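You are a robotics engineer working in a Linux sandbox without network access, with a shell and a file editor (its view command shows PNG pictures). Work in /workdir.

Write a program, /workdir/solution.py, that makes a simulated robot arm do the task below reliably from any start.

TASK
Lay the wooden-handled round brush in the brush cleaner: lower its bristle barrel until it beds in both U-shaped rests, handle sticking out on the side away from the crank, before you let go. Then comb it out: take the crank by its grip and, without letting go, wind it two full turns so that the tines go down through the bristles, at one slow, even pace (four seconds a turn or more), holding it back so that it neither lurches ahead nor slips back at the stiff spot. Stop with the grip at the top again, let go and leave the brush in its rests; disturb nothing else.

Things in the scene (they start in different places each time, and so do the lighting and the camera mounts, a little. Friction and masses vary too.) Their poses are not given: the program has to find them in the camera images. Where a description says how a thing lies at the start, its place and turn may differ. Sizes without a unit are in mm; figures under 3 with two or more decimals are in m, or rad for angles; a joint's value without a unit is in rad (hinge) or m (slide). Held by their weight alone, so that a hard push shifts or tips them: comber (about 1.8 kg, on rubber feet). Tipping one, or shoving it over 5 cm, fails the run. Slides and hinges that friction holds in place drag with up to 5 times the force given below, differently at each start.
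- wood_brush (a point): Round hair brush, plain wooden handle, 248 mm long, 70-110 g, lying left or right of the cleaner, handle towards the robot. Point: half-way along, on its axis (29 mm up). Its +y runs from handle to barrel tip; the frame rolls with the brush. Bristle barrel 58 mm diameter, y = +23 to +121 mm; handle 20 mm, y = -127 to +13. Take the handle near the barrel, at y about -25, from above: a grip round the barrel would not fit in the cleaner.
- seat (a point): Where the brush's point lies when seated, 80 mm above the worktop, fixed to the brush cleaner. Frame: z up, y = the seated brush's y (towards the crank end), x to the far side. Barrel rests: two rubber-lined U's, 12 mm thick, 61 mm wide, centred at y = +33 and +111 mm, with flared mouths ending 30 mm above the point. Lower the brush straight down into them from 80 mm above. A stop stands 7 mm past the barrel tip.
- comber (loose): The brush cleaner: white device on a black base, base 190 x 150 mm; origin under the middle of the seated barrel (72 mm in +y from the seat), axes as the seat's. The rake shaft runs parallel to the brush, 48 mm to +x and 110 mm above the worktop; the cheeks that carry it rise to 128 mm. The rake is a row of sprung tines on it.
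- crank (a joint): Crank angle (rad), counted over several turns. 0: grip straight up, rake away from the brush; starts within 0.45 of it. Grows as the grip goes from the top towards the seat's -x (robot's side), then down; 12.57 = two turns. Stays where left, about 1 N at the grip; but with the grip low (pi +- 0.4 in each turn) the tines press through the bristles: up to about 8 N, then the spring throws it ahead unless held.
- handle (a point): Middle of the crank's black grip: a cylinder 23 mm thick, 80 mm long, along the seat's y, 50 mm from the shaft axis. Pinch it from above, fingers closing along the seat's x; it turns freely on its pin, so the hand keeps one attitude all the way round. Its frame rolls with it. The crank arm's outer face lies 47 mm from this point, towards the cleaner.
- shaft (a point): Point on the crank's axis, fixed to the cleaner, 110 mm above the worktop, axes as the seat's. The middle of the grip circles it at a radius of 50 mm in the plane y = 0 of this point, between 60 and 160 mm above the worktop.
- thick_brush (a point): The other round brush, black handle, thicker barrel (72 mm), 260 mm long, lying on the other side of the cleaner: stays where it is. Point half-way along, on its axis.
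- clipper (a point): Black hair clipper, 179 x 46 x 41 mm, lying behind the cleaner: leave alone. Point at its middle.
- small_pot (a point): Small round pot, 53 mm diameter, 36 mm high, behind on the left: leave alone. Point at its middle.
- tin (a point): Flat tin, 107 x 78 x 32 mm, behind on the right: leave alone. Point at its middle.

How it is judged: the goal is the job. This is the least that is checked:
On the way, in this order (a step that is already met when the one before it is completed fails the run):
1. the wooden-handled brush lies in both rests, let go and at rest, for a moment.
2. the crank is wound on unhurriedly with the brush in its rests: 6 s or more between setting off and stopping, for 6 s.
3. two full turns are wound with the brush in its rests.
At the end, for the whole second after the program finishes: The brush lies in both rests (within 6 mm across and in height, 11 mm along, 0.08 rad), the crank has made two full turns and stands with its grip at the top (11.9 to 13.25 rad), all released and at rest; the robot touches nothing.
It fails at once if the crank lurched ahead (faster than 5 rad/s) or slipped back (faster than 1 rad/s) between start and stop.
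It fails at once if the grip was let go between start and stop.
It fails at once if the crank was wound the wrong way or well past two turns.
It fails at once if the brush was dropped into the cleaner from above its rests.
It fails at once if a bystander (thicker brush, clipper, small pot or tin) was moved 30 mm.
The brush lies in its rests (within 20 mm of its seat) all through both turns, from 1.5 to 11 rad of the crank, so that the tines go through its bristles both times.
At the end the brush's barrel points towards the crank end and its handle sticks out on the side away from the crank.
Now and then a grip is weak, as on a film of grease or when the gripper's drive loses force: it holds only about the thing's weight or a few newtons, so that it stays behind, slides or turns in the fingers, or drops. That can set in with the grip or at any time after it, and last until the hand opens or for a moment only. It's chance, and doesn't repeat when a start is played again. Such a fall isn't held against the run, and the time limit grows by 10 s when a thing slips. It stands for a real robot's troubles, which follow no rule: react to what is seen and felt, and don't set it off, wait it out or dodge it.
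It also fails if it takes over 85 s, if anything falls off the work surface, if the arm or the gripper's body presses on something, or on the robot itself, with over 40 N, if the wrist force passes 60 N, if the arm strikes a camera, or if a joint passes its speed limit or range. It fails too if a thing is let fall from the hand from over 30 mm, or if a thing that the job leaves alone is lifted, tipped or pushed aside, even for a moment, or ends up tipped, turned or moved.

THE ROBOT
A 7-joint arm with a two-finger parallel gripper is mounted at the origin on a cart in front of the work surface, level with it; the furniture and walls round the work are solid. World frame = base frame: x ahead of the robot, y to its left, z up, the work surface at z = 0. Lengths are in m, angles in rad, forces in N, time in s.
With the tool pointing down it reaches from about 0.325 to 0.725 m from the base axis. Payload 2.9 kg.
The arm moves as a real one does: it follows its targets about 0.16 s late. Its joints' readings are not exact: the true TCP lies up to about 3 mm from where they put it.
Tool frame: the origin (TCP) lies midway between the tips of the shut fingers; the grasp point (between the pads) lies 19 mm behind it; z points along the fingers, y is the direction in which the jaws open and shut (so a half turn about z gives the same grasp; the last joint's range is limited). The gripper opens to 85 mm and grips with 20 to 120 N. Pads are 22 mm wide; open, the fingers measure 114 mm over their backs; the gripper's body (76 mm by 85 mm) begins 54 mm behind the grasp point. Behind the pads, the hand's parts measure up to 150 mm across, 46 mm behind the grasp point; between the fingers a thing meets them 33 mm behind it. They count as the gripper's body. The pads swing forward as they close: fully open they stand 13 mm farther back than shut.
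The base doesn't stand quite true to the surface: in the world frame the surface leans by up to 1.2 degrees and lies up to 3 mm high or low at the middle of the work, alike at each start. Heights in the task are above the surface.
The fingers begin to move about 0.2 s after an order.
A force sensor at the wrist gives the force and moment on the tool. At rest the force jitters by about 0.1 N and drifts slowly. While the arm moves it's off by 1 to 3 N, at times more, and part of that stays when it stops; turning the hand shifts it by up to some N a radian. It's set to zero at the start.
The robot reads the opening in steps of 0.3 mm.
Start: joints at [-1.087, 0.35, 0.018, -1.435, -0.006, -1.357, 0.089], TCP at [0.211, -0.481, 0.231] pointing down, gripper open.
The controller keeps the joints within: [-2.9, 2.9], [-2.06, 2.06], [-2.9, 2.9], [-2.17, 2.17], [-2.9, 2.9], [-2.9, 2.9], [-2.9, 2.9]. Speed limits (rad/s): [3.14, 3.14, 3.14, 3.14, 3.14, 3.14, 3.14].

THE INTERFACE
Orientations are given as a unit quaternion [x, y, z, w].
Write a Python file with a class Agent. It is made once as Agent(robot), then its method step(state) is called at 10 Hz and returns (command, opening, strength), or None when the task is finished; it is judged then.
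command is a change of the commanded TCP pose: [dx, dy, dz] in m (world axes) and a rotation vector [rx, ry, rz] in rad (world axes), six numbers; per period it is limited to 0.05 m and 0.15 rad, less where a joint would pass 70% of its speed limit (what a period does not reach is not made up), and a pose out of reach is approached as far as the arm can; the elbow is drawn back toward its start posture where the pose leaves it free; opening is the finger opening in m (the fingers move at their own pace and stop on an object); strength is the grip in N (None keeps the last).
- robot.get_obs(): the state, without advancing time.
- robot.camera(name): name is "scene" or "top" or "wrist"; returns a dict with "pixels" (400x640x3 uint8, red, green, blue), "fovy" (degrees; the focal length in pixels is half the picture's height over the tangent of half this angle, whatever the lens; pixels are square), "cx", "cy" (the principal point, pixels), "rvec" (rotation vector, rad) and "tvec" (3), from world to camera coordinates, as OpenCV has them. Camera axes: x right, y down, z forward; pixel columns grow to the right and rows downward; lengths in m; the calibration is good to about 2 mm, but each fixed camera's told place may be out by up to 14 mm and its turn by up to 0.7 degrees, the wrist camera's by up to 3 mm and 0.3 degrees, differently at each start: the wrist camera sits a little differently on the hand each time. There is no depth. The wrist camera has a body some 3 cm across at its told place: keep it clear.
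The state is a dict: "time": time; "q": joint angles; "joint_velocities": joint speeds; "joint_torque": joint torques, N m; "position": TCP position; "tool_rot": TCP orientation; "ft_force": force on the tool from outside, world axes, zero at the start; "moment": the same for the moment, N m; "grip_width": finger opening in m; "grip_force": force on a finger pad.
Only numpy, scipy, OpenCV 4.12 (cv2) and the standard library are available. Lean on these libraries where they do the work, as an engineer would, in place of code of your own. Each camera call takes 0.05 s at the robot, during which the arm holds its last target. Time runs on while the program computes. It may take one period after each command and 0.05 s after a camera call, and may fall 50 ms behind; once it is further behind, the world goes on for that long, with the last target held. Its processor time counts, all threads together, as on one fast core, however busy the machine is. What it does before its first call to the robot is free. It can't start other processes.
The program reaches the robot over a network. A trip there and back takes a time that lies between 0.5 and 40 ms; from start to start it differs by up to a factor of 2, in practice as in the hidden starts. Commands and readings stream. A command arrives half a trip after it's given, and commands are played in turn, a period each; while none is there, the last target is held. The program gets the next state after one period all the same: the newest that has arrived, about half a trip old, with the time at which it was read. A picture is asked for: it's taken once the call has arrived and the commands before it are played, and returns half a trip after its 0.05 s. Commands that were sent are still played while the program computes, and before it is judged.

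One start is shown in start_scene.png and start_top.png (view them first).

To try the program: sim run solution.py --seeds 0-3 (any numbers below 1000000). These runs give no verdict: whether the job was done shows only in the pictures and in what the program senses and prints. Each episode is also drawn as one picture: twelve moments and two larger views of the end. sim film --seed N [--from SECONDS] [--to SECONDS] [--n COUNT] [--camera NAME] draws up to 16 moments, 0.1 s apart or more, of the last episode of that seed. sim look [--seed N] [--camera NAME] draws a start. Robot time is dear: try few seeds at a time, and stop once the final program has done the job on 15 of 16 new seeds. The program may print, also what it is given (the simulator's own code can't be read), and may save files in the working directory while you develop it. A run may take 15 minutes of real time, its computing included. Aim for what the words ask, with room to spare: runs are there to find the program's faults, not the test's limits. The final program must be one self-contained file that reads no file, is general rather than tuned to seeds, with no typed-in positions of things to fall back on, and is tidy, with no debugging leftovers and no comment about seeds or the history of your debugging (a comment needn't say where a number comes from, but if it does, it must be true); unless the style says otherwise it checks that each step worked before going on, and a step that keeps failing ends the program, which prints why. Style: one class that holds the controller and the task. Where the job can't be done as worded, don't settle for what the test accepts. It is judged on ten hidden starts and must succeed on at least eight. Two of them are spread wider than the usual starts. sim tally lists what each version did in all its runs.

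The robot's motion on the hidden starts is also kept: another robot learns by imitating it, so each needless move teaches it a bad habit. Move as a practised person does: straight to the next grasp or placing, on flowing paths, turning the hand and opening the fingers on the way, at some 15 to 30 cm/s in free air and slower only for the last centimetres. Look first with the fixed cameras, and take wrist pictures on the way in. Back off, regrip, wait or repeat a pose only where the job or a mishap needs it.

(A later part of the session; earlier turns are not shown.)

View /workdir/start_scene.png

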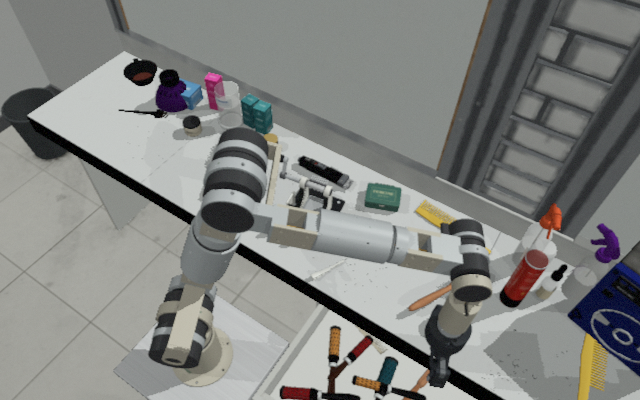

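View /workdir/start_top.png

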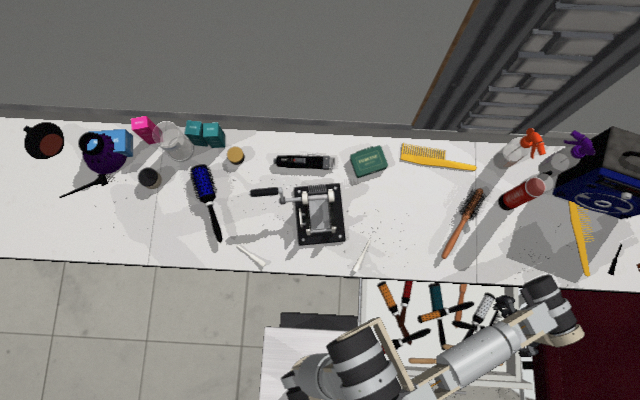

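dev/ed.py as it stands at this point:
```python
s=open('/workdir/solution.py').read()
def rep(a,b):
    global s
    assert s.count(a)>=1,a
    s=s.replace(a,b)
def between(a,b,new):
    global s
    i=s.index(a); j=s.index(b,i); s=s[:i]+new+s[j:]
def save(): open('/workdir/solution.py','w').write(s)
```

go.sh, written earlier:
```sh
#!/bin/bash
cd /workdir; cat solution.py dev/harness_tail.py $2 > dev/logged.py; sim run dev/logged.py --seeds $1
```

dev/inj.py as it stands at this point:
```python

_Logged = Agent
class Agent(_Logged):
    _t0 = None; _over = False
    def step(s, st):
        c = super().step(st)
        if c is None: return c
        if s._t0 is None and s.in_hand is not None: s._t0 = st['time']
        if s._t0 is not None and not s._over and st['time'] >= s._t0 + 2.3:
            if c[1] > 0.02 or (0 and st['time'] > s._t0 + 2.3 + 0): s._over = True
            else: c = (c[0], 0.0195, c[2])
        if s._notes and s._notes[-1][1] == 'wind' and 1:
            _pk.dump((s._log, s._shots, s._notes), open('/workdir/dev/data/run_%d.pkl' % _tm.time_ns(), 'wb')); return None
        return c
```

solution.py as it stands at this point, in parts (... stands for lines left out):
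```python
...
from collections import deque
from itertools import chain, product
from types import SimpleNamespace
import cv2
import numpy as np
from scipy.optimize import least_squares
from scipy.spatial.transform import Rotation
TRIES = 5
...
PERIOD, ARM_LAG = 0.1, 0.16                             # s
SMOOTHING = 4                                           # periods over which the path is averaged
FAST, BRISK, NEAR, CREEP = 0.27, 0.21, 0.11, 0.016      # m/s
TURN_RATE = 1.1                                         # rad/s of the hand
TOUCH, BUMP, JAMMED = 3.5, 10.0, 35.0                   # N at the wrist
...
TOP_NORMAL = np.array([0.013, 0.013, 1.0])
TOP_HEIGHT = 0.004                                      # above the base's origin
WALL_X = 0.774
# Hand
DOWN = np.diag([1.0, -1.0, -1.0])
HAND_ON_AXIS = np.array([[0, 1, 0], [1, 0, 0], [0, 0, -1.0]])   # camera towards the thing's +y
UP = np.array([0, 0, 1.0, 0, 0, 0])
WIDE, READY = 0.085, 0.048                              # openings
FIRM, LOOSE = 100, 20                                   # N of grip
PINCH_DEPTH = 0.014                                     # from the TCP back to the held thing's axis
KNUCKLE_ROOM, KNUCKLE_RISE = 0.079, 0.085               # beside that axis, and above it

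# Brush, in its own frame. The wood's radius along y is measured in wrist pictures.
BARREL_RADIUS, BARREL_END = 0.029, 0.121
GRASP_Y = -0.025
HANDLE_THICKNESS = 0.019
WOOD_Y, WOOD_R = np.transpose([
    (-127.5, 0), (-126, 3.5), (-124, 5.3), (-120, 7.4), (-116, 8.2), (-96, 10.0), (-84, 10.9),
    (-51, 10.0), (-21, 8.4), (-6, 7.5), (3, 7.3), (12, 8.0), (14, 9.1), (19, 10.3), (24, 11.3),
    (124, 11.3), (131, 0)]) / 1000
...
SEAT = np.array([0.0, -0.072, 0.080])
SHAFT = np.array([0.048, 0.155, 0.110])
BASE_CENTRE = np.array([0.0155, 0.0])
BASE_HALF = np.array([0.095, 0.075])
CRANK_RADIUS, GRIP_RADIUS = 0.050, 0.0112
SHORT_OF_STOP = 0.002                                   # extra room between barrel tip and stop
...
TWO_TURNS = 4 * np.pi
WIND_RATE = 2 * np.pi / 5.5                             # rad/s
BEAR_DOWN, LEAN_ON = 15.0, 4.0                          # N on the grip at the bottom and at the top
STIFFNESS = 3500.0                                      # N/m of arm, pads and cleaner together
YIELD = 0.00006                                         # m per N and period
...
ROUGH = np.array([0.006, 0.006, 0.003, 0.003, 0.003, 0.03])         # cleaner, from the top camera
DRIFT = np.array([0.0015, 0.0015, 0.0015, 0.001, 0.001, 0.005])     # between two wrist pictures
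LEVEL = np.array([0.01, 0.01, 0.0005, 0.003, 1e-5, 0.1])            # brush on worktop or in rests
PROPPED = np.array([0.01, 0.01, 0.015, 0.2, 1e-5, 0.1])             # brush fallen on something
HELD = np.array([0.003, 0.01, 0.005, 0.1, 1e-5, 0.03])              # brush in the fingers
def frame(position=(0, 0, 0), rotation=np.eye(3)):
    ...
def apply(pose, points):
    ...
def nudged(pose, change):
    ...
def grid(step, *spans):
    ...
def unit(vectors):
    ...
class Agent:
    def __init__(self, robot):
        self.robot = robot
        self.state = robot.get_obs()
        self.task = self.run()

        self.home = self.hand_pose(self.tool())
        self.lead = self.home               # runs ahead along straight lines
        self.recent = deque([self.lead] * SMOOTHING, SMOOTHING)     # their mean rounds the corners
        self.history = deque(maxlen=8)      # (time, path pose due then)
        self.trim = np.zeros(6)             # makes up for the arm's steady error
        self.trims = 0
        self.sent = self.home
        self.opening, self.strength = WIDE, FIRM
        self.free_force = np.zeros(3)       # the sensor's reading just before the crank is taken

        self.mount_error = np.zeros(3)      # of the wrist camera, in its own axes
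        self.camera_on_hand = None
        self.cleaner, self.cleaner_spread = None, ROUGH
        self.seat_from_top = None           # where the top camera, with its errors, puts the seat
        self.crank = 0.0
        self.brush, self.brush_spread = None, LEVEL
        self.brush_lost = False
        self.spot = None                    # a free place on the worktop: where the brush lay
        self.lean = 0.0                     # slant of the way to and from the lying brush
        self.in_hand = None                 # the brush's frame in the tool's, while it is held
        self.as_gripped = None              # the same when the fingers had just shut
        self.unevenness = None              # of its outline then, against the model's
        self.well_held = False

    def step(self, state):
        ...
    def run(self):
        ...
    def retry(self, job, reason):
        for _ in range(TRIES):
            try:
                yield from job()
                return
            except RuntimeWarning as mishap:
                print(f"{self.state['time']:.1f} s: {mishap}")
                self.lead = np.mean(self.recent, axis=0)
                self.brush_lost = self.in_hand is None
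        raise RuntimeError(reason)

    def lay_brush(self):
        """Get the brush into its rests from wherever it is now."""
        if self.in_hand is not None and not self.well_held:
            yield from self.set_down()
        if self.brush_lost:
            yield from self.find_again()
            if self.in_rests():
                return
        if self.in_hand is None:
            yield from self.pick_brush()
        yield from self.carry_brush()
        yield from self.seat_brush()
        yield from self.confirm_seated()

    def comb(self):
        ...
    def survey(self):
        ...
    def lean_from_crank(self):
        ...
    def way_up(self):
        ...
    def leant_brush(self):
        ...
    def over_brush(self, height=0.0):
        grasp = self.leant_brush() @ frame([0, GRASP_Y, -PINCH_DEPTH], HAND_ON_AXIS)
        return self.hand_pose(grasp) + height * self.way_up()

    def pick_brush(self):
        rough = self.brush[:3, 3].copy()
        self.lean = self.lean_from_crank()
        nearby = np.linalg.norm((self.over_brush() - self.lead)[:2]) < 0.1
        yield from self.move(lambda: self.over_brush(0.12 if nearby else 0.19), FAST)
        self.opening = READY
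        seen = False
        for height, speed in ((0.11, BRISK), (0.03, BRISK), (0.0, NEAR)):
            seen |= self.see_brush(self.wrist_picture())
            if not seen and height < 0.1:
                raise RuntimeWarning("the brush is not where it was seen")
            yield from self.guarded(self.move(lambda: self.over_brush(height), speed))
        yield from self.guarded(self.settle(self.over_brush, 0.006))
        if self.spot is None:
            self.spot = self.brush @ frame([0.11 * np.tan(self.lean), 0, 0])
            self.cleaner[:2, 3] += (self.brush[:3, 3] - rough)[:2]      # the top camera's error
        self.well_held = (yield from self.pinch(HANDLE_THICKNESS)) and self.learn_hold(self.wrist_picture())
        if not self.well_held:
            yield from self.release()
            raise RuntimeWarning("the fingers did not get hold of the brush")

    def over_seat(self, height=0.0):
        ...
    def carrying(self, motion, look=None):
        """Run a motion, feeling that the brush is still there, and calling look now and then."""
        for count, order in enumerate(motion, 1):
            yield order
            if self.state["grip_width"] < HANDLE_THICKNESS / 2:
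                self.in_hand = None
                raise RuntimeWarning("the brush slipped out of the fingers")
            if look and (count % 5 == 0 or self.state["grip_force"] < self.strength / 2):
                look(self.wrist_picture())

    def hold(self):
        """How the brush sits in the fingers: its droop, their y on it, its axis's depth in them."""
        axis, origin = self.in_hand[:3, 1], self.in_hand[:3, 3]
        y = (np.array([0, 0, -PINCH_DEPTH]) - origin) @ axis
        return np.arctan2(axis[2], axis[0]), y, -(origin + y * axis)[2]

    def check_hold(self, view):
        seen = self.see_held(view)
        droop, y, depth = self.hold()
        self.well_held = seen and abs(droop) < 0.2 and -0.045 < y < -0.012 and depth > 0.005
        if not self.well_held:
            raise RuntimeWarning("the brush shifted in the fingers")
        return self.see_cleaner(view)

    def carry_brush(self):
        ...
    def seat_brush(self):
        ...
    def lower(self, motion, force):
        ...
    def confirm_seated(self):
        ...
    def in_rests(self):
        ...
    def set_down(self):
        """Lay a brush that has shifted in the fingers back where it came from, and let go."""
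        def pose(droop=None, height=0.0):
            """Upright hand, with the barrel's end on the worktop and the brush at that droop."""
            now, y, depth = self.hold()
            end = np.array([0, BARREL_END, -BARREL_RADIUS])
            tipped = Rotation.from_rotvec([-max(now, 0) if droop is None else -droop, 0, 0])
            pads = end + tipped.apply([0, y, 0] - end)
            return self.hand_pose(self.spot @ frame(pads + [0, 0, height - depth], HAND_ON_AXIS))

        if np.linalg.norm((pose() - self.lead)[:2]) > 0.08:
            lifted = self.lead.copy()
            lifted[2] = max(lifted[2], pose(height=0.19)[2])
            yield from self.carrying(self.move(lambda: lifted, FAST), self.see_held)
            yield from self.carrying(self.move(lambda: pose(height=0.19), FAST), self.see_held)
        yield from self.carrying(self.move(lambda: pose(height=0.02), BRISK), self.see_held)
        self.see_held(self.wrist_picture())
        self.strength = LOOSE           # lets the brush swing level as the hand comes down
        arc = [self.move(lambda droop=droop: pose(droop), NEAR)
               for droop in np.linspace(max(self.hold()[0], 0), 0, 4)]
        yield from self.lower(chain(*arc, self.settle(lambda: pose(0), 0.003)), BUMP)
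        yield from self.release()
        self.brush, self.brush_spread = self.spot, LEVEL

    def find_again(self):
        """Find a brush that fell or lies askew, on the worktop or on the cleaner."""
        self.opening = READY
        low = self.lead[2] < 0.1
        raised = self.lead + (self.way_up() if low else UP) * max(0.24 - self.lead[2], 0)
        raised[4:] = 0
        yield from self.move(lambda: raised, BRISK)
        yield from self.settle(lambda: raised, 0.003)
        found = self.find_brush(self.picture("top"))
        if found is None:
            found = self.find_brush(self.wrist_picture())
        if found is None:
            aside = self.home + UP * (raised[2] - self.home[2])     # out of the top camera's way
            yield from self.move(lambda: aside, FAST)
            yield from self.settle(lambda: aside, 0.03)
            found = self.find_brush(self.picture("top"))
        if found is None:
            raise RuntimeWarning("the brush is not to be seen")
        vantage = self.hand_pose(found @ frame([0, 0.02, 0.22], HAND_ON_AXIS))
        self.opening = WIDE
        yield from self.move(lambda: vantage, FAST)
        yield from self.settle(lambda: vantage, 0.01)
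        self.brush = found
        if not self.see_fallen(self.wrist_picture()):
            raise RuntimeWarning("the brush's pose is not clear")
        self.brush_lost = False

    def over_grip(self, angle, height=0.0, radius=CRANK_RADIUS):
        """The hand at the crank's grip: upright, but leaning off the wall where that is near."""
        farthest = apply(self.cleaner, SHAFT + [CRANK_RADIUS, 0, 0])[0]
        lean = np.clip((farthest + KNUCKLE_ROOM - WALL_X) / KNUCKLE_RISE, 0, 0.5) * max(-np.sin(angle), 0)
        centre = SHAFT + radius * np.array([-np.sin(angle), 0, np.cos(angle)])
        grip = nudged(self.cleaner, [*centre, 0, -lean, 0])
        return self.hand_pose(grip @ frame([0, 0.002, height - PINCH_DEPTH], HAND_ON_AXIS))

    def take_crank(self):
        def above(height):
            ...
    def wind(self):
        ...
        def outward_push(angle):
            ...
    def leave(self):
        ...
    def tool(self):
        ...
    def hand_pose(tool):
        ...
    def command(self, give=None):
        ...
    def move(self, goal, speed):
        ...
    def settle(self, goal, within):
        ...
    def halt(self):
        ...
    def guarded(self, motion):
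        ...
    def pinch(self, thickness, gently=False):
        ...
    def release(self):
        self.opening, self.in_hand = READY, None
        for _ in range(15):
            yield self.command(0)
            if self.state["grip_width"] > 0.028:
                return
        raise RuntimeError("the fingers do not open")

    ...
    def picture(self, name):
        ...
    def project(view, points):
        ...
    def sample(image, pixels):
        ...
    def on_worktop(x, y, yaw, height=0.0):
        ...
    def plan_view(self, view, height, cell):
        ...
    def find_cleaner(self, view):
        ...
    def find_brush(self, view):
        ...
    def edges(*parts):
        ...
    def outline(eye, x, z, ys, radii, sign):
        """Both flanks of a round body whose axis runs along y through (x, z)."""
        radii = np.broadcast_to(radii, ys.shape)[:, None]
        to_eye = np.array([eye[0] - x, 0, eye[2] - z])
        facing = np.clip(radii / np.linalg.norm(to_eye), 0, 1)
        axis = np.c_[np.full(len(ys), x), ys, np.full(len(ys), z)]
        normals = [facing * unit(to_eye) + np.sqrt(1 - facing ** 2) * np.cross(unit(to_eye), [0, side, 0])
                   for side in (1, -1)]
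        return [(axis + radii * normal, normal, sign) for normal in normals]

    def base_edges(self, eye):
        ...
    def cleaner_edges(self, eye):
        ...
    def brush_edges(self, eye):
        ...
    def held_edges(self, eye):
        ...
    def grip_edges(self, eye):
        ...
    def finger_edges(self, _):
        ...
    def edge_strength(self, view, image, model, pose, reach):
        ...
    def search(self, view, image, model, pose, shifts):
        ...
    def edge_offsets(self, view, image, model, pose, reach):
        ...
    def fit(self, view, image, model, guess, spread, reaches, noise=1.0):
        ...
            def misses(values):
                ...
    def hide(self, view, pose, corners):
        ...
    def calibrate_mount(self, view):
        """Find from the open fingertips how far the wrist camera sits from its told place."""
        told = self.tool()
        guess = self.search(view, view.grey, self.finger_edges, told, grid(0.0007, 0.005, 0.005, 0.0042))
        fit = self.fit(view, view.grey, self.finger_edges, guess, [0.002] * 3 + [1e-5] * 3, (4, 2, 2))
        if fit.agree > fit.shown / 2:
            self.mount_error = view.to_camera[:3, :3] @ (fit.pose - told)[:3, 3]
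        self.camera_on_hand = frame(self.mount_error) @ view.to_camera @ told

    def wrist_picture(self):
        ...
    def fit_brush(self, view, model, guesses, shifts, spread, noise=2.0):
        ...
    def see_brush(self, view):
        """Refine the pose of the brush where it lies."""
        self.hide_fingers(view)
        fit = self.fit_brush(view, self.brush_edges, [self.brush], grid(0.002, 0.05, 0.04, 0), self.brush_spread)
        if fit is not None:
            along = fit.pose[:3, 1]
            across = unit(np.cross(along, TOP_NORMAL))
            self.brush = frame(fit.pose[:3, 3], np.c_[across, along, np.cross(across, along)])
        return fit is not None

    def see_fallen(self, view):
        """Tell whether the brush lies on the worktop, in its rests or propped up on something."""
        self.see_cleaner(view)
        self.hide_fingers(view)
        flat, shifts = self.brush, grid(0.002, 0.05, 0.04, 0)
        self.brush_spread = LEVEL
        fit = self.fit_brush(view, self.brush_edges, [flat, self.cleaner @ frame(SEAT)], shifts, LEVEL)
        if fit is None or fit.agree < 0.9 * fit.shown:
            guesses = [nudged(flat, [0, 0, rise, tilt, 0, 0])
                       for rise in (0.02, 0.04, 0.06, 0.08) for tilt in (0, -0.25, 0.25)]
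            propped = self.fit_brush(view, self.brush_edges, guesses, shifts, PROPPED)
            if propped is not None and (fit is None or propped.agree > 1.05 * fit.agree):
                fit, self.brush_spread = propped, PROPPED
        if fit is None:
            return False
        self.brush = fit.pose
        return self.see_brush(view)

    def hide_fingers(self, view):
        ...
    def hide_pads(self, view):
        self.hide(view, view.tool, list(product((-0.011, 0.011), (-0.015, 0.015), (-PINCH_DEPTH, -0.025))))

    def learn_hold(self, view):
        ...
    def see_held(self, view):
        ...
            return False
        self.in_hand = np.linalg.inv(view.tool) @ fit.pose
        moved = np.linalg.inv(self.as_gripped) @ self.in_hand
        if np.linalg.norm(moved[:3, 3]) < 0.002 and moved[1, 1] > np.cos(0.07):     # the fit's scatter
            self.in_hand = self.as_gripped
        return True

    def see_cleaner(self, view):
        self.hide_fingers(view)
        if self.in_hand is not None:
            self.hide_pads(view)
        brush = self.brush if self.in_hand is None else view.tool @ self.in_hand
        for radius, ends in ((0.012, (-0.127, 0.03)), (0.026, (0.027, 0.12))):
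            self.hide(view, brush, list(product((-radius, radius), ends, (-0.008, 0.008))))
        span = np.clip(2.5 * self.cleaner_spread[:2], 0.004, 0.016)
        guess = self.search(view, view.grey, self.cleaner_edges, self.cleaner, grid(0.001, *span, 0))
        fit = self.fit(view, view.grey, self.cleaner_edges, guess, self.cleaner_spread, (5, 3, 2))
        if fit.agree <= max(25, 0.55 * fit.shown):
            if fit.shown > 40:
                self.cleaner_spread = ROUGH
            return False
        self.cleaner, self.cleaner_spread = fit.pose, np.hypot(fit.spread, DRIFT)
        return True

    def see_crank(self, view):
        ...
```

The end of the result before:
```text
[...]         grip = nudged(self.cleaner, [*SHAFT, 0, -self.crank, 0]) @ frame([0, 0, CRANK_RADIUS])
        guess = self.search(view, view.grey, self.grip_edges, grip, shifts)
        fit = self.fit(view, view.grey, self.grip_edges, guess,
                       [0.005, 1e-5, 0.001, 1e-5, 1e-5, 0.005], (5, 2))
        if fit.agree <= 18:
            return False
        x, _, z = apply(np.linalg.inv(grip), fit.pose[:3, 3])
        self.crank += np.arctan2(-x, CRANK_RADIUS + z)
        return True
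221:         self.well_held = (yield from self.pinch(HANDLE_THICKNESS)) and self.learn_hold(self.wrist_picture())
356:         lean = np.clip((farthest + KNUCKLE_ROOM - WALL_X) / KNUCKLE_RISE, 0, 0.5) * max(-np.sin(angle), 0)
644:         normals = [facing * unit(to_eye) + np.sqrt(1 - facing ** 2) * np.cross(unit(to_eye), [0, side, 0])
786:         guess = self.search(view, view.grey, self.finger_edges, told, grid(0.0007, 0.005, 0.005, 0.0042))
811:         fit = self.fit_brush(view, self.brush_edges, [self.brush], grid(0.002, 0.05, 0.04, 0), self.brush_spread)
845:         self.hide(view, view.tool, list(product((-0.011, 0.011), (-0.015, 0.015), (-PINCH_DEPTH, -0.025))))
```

```bash
cd /workdir/dev; cat > e24.py <<'E'
from ed import *
rep('''KNUCKLE_ROOM, KNUCKLE_RISE = 0.079, 0.085               # beside that axis, and above it
''','''KNUCKLE_ROOM = 0.079                                    # to keep free beside that axis
KNUCKLE_RISE = 0.085                                    # of the knuckles above it
''')
rep('''        self.well_held = (yield from self.pinch(HANDLE_THICKNESS)) and self.learn_hold(self.wrist_picture())
''','''        pinched = yield from self.pinch(HANDLE_THICKNESS)
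        self.well_held = pinched and self.learn_hold(self.wrist_picture())
''')
rep('''        lean = np.clip((farthest + KNUCKLE_ROOM - WALL_X) / KNUCKLE_RISE, 0, 0.5) * max(-np.sin(angle), 0)
''','''        lacking = farthest + KNUCKLE_ROOM - WALL_X
        lean = np.clip(lacking / KNUCKLE_RISE, 0, 0.5) * max(-np.sin(angle), 0)
''')
rep('''        normals = [facing * unit(to_eye) + np.sqrt(1 - facing ** 2) * np.cross(unit(to_eye), [0, side, 0])
                   for side in (1, -1)]
''','''        sideways = np.sqrt(1 - facing ** 2) * np.cross(unit(to_eye), [0, 1, 0])
        normals = [facing * unit(to_eye) + side * sideways for side in (1, -1)]
''')
rep('''        guess = self.search(view, view.grey, self.finger_edges, told, grid(0.0007, 0.005, 0.005, 0.0042))
''','''        shifts = grid(0.0007, 0.005, 0.005, 0.0042)
        guess = self.search(view, view.grey, self.finger_edges, told, shifts)
''')
rep('''        fit = self.fit_brush(view, self.brush_edges, [self.brush], grid(0.002, 0.05, 0.04, 0), self.brush_spread)
''','''        shifts = grid(0.002, 0.05, 0.04, 0)
        fit = self.fit_brush(view, self.brush_edges, [self.brush], shifts, self.brush_spread)
''')
rep('''        self.hide(view, view.tool, list(product((-0.011, 0.011), (-0.015, 0.015), (-PINCH_DEPTH, -0.025))))
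''','''        corners = product((-0.011, 0.011), (-0.015, 0.015), (-PINCH_DEPTH, -0.025))
        self.hide(view, view.tool, list(corners))
''')
rep('''    def check_hold(self, view):
''','''    def check_hold(self, view):
        """Make sure the brush still sits well in the fingers; whether the cleaner is seen too."""
''')
rep('''    def see_cleaner(self, view):
''','''    def see_cleaner(self, view):
        """Refine the cleaner's pose from what fingers and brush leave of it in the picture."""
''')
save()
E
python3 e24.py; cd ..; grep -n -i 'seed\|note\b\|debug' solution.py; sim run solution.py --seeds 1000-1003
```

```text
855:        """Note where the brush sits in the fingers that have just shut, and its outline there.
seed 1000: ran (25.73 s, 0.07 s of it while the program computed)
  peaks (forces smoothed over 0.04 s; joint_speed as a share of its limit): {'wrist_N': 15.81, 'joint_speed': 0.34}
  printed:
    Done: the brush lies in its rests and the crank stands at 12.54 rad
seed 1001: ran (26.02 s)
  peaks (forces smoothed over 0.04 s; joint_speed as a share of its limit): {'wrist_N': 17.53, 'joint_speed': 0.25}
  printed:
    Done: the brush lies in its rests and the crank stands at 12.59 rad
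seed 1002: ran (25.68 s, 0.12 s of it while the program computed)
  peaks (forces smoothed over 0.04 s; joint_speed as a share of its limit): {'wrist_N': 16.37, 'joint_speed': 0.28}
  printed:
    Done: the brush lies in its rests and the crank stands at 12.54 rad
seed 1003: ran (38.39 s, 1.56 s of it while the program computed)
  peaks (forces smoothed over 0.04 s; joint_speed as a share of its limit): {'wrist_N': 46.39, 'joint_speed': 0.5}
  printed:
    4.1 s: the brush shifted in the fingers
    4.2 s: the brush slipped out of the fingers
    9.7 s: the fingers did not get hold of the brush
    Done: the brush lies in its rests and the crank stands at 12.55 rad
seed 1000 drawn, picture: /workdir/pics/film_36_1000.png
seed 1001 drawn, picture: /workdir/pics/film_36_1001.png
seed 1002 drawn, picture: /workdir/pics/film_36_1002.png
seed 1003 drawn, picture: /workdir/pics/film_36_1003.png
4 run
```

View /workdir/pics/film_36_1003.png

```bash
cd /workdir; sim tally | tail -2; sim film --seed 1003 --from 3.3 --to 11 --n 16 --camera wrist
```

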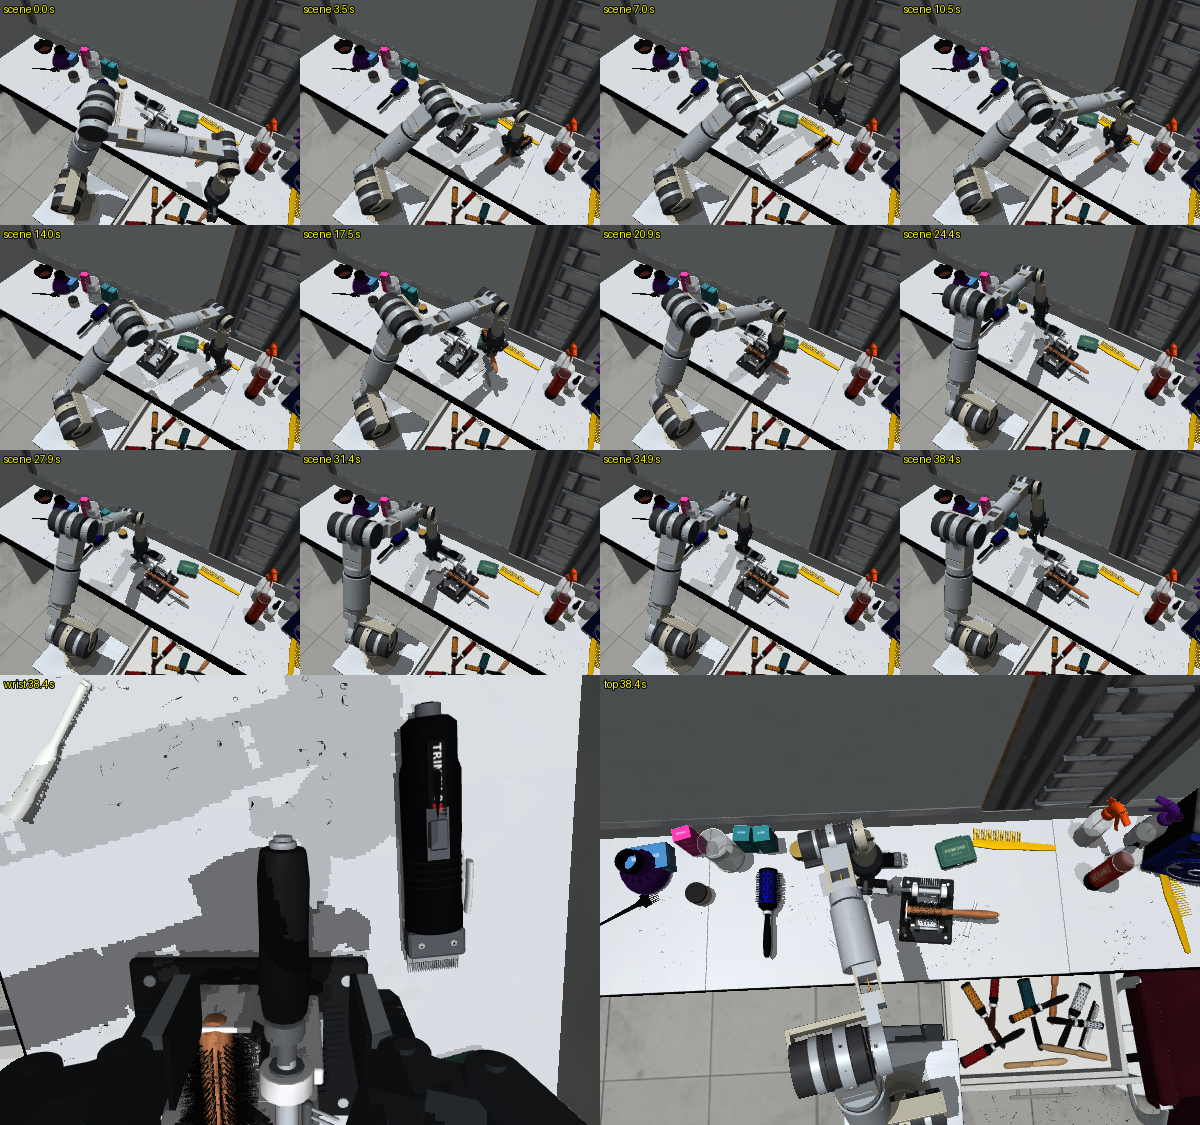

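```text
version 14, dev/logged.py: 2 runs, on seeds 13,185; peak wrist force 17 N, highest fall 1 mm, largest shift of a thing to be left alone 0 mm
version 15, solution.py as it stands: 4 runs, on seeds 1000-1003; peak wrist force 46 N, highest fall 0 mm, largest shift of a thing to be left alone 0 mm
picture: /workdir/pics/part_3_1003.png
```

View /workdir/pics/part_3_1003.png

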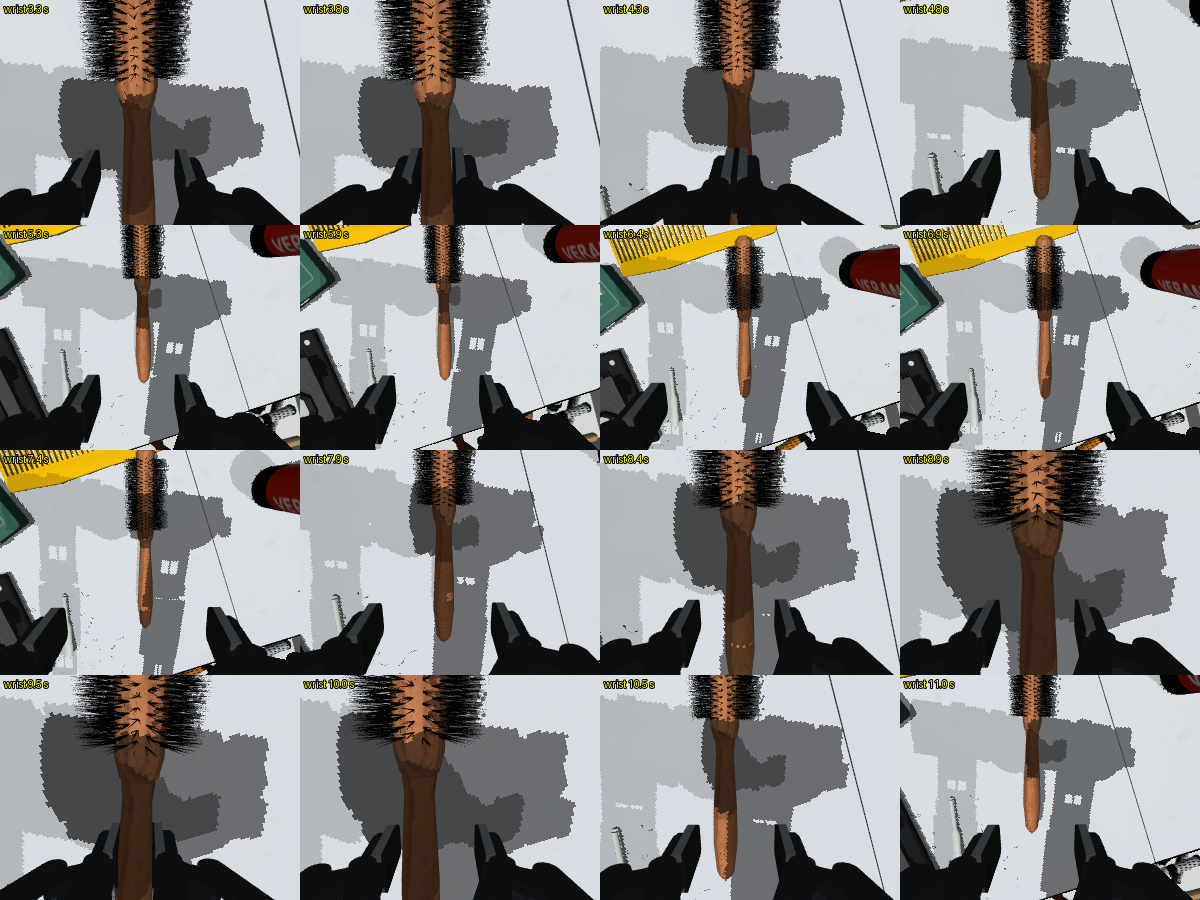

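```bash
cd /workdir/dev; cat > e25.py <<'E'
from ed import *
rep('TRIES = 5','TRIES = 7')
rep('''        self.brush_lost = False
        self.spot''','''        self.brush_known = True             # whether it should still lie there
        self.spot''')
rep('''                self.brush_lost = self.in_hand is None
''','')
rep('''        if self.brush_lost:
            yield from self.find_again()
            if self.in_rests():
                return
        if self.in_hand is None:
            yield from self.pick_brush()
''','''        if self.in_hand is None:
            if not self.brush_known:
                yield from self.find_again()
                if self.in_rests():
                    return
            yield from self.pick_brush()
''')
rep('''        grasp = self.leant_brush() @ frame([0, GRASP_Y, -PINCH_DEPTH], HAND_ON_AXIS)
''','''        grasp = self.leant_brush() @ frame([0, GRASP_Y, -PINCH_DEPTH], HAND_ON_AXIS)
        lowest = self.on_worktop(*grasp[:2, 3], 0, BARREL_RADIUS - PINCH_DEPTH - 0.002)
        grasp[2, 3] = max(grasp[2, 3], lowest[2, 3])
''')
rep('''        rough = self.brush[:3, 3].copy()
''','''        rough, self.brush_known = self.brush[:3, 3].copy(), False
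''')
rep('''                self.in_hand = None
                raise RuntimeWarning("the brush slipped''','''                self.opening, self.in_hand = READY, None
                self.brush_known = np.linalg.norm(self.state["position"] - self.over_brush()[:3]) < 0.1
                raise RuntimeWarning("the brush slipped''')
rep('''        self.brush, self.brush_spread = self.spot, LEVEL
''','''        self.brush, self.brush_spread, self.brush_known = self.spot, LEVEL, True
''')
rep('''        self.brush_lost = False
''','')
rep('''            if propped is not None and (fit is None or propped.agree > 1.05 * fit.agree):
''','''            raised = propped is not None and propped.pose[2, 3] > flat[2, 3] + 0.008
            if raised and (fit is None or propped.agree > 1.05 * fit.agree):
''')
rep('"""Note where the brush','"""Learn where the brush')
save()
E
python3 e25.py; grep -n brush_lost ../solution.py; cat > inj3.py <<'E'

_Logged = Agent
class Agent(_Logged):
    _t0 = None
    def step(s, st):
        c = super().step(st)
        if c is None: return c
        if s._t0 is None and s.in_hand is not None: s._t0 = st['time']
        if s._t0 is not None and DELAY <= st['time'] - s._t0 < DELAY + 0.25: c = (c[0], 0.024, c[2])
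        if s._winding:
            _pk.dump((s._log, s._shots, s._notes), open('/workdir/dev/data/run_%d.pkl' % _tm.time_ns(), 'wb')); return None
        return c
DELAY = 0.0
E
./go.sh 1003 dev/inj3.py; sed -i 's/^DELAY = 0.0/DELAY = 2.2/' inj3.py; ./go.sh 0 dev/inj3.py; sed -i 's/^DELAY = 2.2/DELAY = 0.7/' inj3.py; ./go.sh 1003 dev/inj3.py
```

```text
seed 1003: ran (16.49 s)
  peaks (forces smoothed over 0.04 s; joint_speed as a share of its limit): {'wrist_N': 6.45, 'joint_speed': 0.29}
  printed:
    4.1 s: the brush shifted in the fingers
    4.2 s: the brush slipped out of the fingers
seed 1003 drawn, picture: /workdir/pics/film_37_1003.png
1 run
seed 0: ran (12.59 s, 0.17 s of it while the program computed)
  peaks (forces smoothed over 0.04 s; joint_speed as a share of its limit): {'wrist_N': 3.61, 'joint_speed': 0.48}
  printed:
    6.2 s: the brush shifted in the fingers
    6.3 s: the brush slipped out of the fingers
seed 0 drawn, picture: /workdir/pics/film_38_0.png
1 run
seed 1003: ran (19.77 s, 0.71 s of it while the program computed)
  peaks (forces smoothed over 0.04 s; joint_speed as a share of its limit): {'wrist_N': 4.85, 'joint_speed': 0.29}
  printed:
    4.6 s: the brush shifted in the fingers
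    5.0 s: the brush slipped out of the fingers
seed 1003 drawn, picture: /workdir/pics/film_39_1003.png
1 run
```

```bash
cd /workdir; sim run solution.py --seeds 2000-2003
```

```text
seed 2000: ran (25.6 s, 0.06 s of it while the program computed)
  peaks (forces smoothed over 0.04 s; joint_speed as a share of its limit): {'wrist_N': 15.64, 'joint_speed': 0.36}
  printed:
    Done: the brush lies in its rests and the crank stands at 12.56 rad
seed 2001: ran (26.67 s, 0.07 s of it while the program computed)
  peaks (forces smoothed over 0.04 s; joint_speed as a share of its limit): {'wrist_N': 17.29, 'joint_speed': 0.29}
  printed:
    Done: the brush lies in its rests and the crank stands at 12.56 rad
seed 2002: ran (28.09 s, 0.07 s of it while the program computed)
  peaks (forces smoothed over 0.04 s; joint_speed as a share of its limit): {'wrist_N': 17.86, 'joint_speed': 0.56}
  printed:
    Done: the brush lies in its rests and the crank stands at 12.51 rad
seed 2003: ran (25.8 s)
  peaks (forces smoothed over 0.04 s; joint_speed as a share of its limit): {'wrist_N': 15.7, 'joint_speed': 0.33}
  printed:
    Done: the brush lies in its rests and the crank stands at 12.54 rad
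seed 2000 drawn, picture: /workdir/pics/film_43_2000.png
seed 2001 drawn, picture: /workdir/pics/film_43_2001.png
seed 2002 drawn, picture: /workdir/pics/film_43_2002.png
seed 2003 drawn, picture: /workdir/pics/film_43_2003.png
4 run
```

```bash
cd /workdir; sim run solution.py --seeds 2004-2009; sim tally | tail -1
```

View /workdir/pics/film_43_2002.png

```text
seed 2004: ran (25.77 s, 0.08 s of it while the program computed)
  peaks (forces smoothed over 0.04 s; joint_speed as a share of its limit): {'wrist_N': 16.48, 'joint_speed': 0.32}
  printed:
    Done: the brush lies in its rests and the crank stands at 12.57 rad
seed 2005: ran (29.76 s, 0.07 s of it while the program computed)
  peaks (forces smoothed over 0.04 s; joint_speed as a share of its limit): {'wrist_N': 17.75, 'joint_speed': 0.55}
  printed:
    Done: the brush lies in its rests and the crank stands at 12.55 rad
seed 2006: ran (15.94 s, 0.06 s of it while the program computed)
  peaks (forces smoothed over 0.04 s; joint_speed as a share of its limit): {'wrist_N': 2.38, 'joint_speed': 0.35}
  printed:
    9.1 s: the rests are not to be seen
    10.1 s: the rests are not to be seen
    11.0 s: the rests are not to be seen
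    11.9 s: the rests are not to be seen
    12.8 s: the rests are not to be seen
    13.7 s: the rests are not to be seen
    14.6 s: the rests are not to be seen
    Giving up at 14.6 s: the brush could not be laid in its rests
seed 2007: ran (29.32 s, 0.06 s of it while the program computed)
  peaks (forces smoothed over 0.04 s; joint_speed as a share of its limit): {'wrist_N': 16.41, 'joint_speed': 0.53}
  printed:
    Done: the brush lies in its rests and the crank stands at 12.58 rad
seed 2008: ran (29.16 s, 0.14 s of it while the program computed)
  peaks (forces smoothed over 0.04 s; joint_speed as a share of its limit): {'wrist_N': 16.79, 'joint_speed': 0.48}
  printed:
    Done: the brush lies in its rests and the crank stands at 12.59 rad
seed 2009: ran (28.16 s)
  peaks (forces smoothed over 0.04 s; joint_speed as a share of its limit): {'wrist_N': 16.58, 'joint_speed': 0.47}
  printed:
    Done: the brush lies in its rests and the crank stands at 12.57 rad
seed 2004 drawn, picture: /workdir/pics/film_49_2004.png
seed 2005 drawn, picture: /workdir/pics/film_49_2005.png
seed 2006 drawn, picture: /workdir/pics/film_49_2006.png
seed 2007 drawn, picture: /workdir/pics/film_49_2007.png
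seed 2008 drawn, picture: /workdir/pics/film_49_2008.png
seed 2009 drawn, picture: /workdir/pics/film_49_2009.png
6 run
version 19, solution.py as it stands: 10 runs, on seeds 2000-2009; peak wrist force 18 N, highest fall 0 mm, largest shift of a thing to be left alone 0 mm
```

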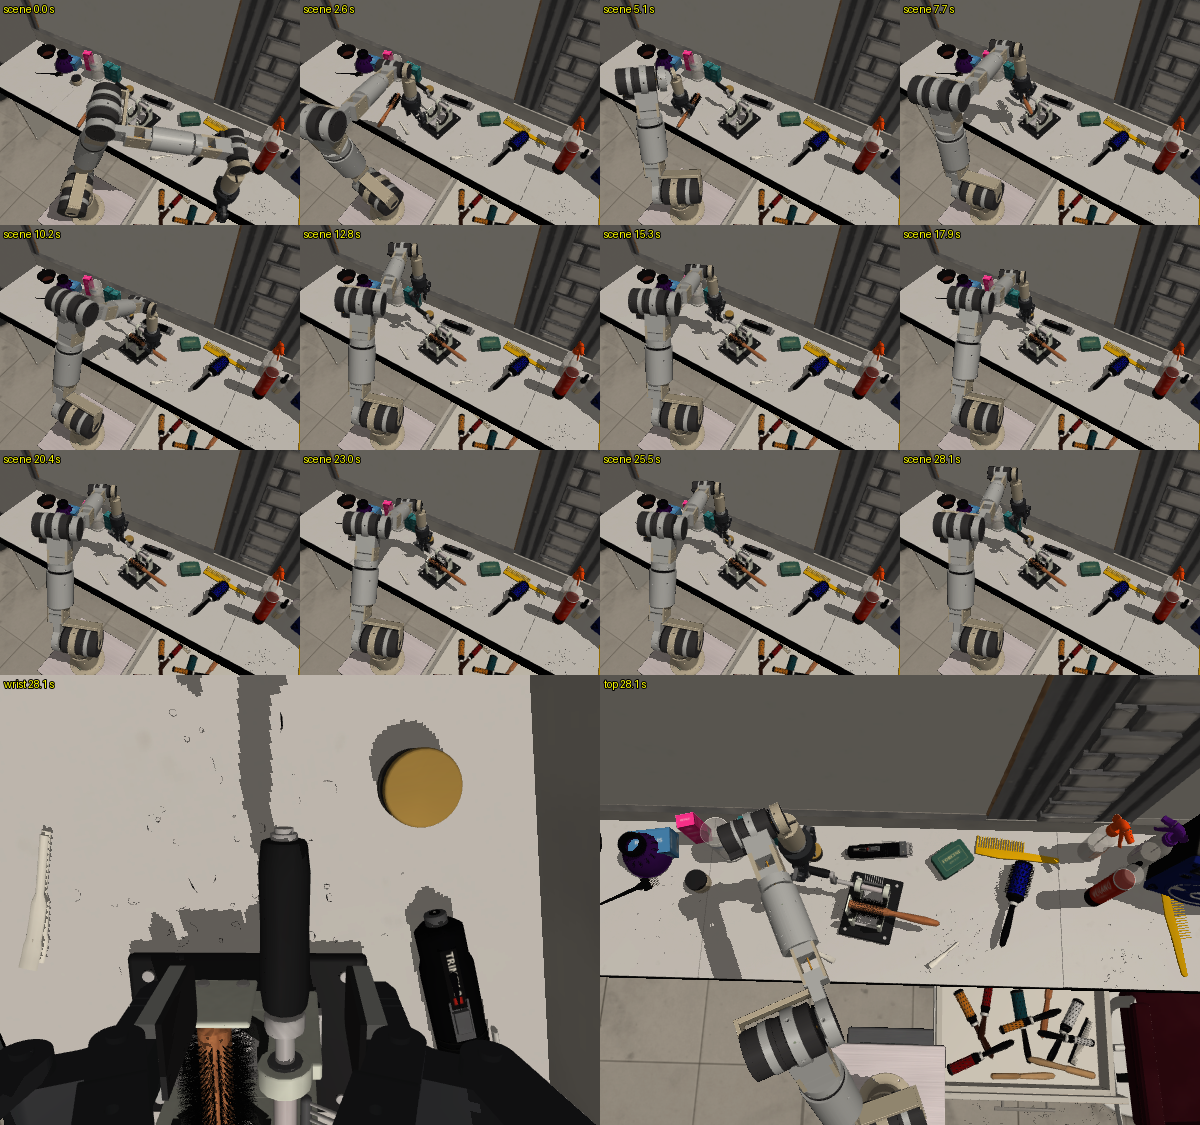

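```bash
cd /workdir/dev; cat > inj4.py <<'E'

TRIES = 2
E
./go.sh 2006 dev/inj4.py; python3 show.py -1 n | cut -c1-110; python3 show.py -1 p 0 15
```

View /tmp/z.png

```text
seed 2006: ran (7.58 s, 0.06 s of it while the program computed)
  peaks (forces smoothed over 0.04 s; joint_speed as a share of its limit): {'wrist_N': 1.5, 'joint_speed': 0.31}
  printed:
    6.1 s: the brush shifted in the fingers
    6.3 s: the brush slipped out of the fingers
    Giving up at 6.3 s: the brush could not be laid in its rests
seed 2006 drawn, picture: /workdir/pics/film_50_2006.png
1 run
0.0 base_edges [603.2  76.   -5.2  -5.2   0.7  -0.8] 57 104
0.0 brush_edges [542.6 385.5  20.9 -45.9  -0.   -1.1] 145 172
0.0 finger_edges [ 213.4 -480.1  227.8  -66.6    0.2 -179.6] 34 40
3.57 brush_edges [520.2 385.8  21.2 -46.6  -0.   -1. ] 110 110
4.02 brush_edges [519.2 384.5  21.1 -46.6  -0.   -1. ] 138 145
4.47 brush_edges [519.5 383.4  21.  -46.7  -0.   -1. ] 133 139
5.72 brush_edges [519.4 385.1  21.  -47.1  -0.   -1. ] 52 68
5.97 held_edges [519.7 385.9  22.3 -47.1   0.1  -1.9] 55 56
5.97 cleaner_edges [586.9  62.4  -4.8  -5.2   0.7  -0.8] 0 0
6.13 held_edges [519.7 385.8  21.9 -46.7   0.1  -2.8] 58 64
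```

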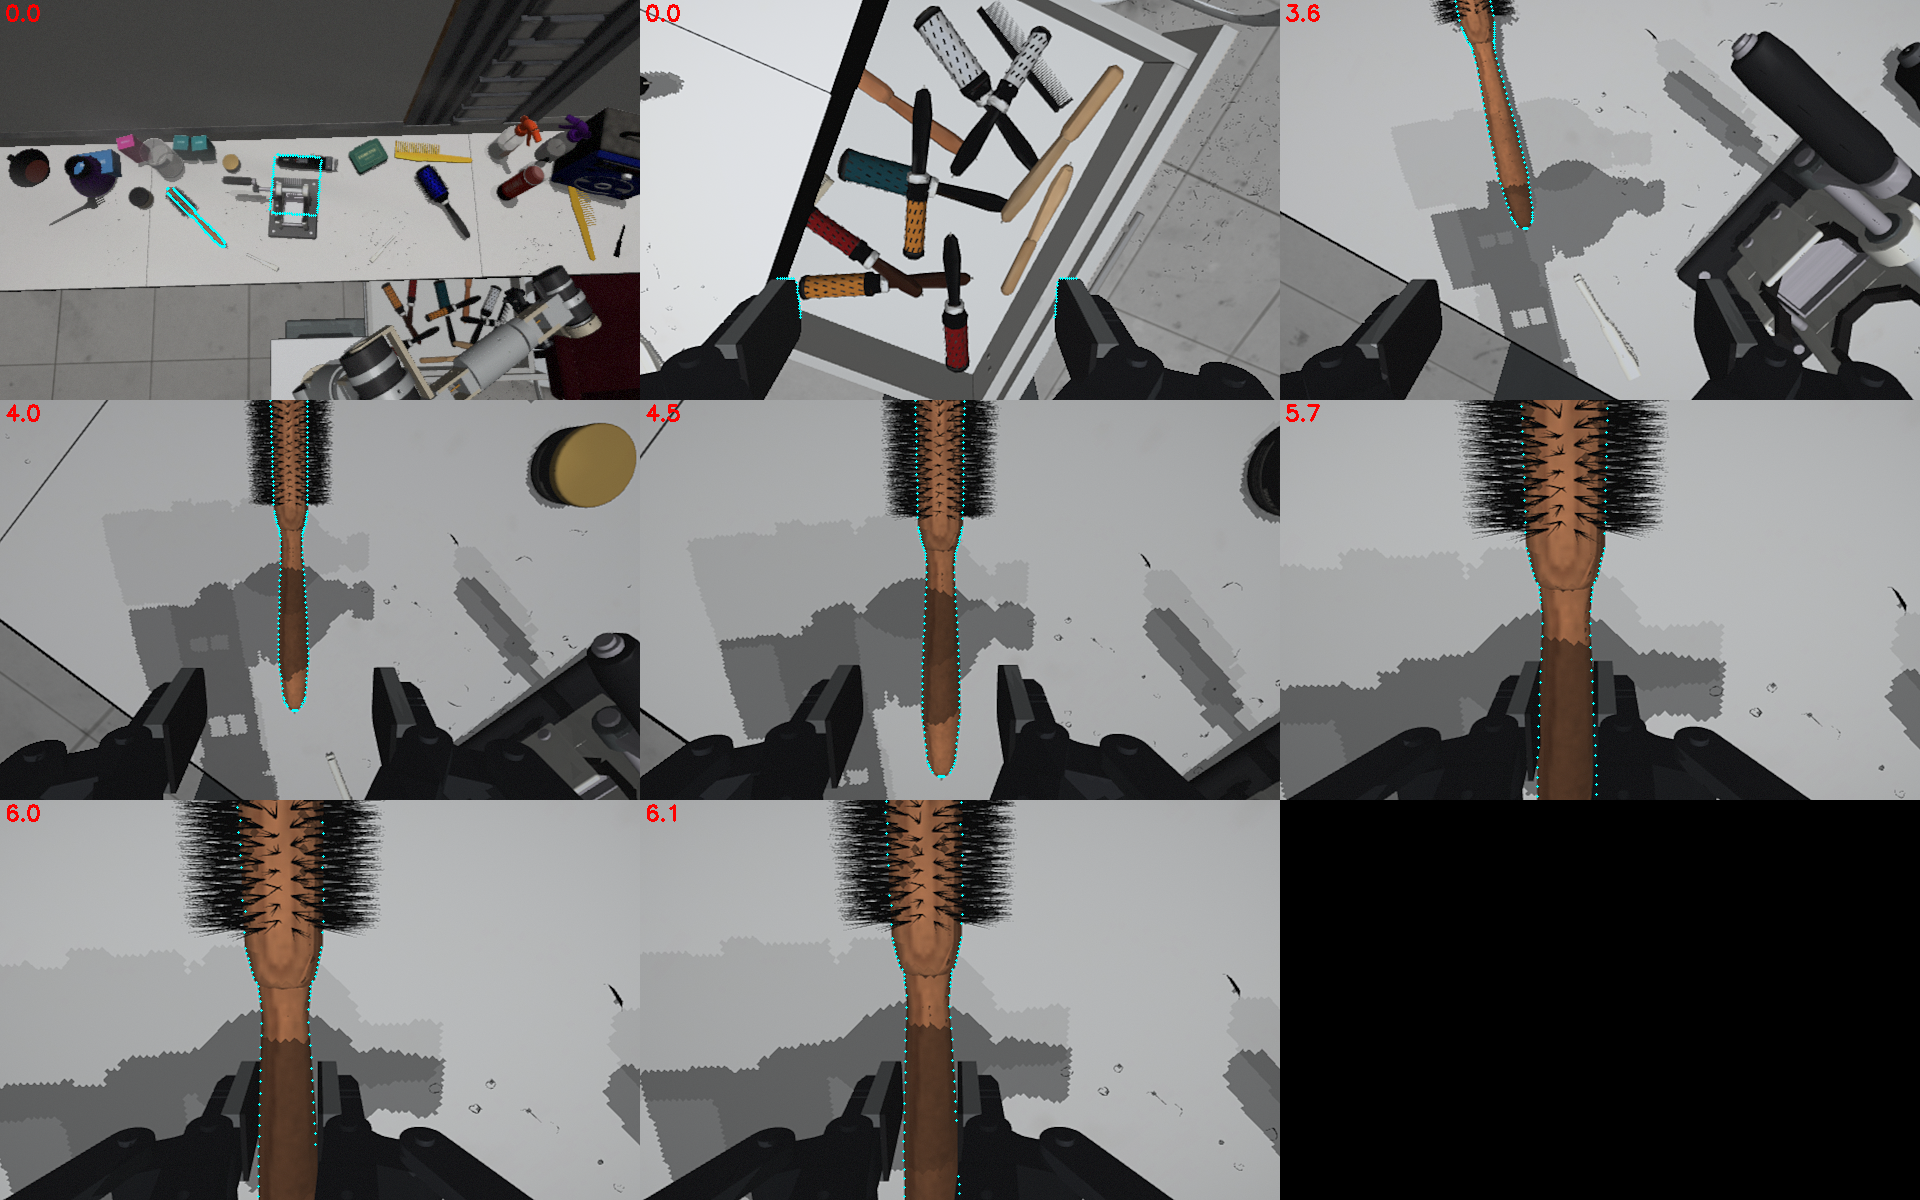

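```bash
cd /workdir; cat dev/looks.py | head -20; time (for s in $(seq 2000 2009) $(seq 400 589); do sim look --seed $s --camera top | sed 's/.*: //' | xargs -I{} mv {} dev/looks/top_$s.png; done); ls dev/looks | wc -l; python3 -c "
import cv2;print(cv2.imread('/workdir/dev/looks/top_2006.png').shape,cv2.imread('/workdir/dev/looks/top_100.png').shape)"
```

```text
from rp import *
import time
base=Replay(1,True); a=base.a; d0=base.shots[0][2]; out=[]
items=[(f,dict(d0,pixels=cv2.imread(f)[:,:,::-1])) for f in sorted(glob.glob('looks/*.png'))]
for f,d in items:
    base.q=[d]; t=time.process_time(); v=a.picture('top'); c=a.find_cleaner(v); b=a.find_brush(v); dt=time.process_time()-t
    print(f,np.round(base.last['cleaner match'],2),np.round(base.last['brush match'],2),fmt(c)[[0,1,3]],None if b is None else fmt(b)[[0,1,3]],'%.2f'%dt)
    im=d['pixels'][:,:,::-1].copy()
    cv2.polylines(im,[a.project(v,S.apply(c,[[-.08,-.075,.01],[.11,-.075,.01],[.11,.075,.01],[-.08,.075,.01]])).round().astype(np.int32)],True,(0,255,0))
    if b is not None:
        p=a.project(v,S.apply(b,[[0,-.127,0],[0,.131,0]])).round().astype(int); cv2.line(im,tuple(p[0].tolist()),tuple(p[1].tolist()),(255,255,0)); cv2.circle(im,tuple(p[1].tolist()),2,(0,0,255))
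    out.append(im[115:305,135:535])
cv2.imwrite('/tmp/z.png',np.vstack([np.hstack(out[i:i+5]) for i in range(0,40,5)]))
for k in range(1,len(fs)):
    r=Replay(k,True); print(k,np.round(r.last['cleaner match'],2),np.round(r.last['brush match'],2),fmt(r.a.brush),fmt(r.tag('brush')[2][2][0]))
440
(400, 640, 3) (400, 640, 3)

real	7m57.619s
user	0m5.944s
sys	0m1.447s
```

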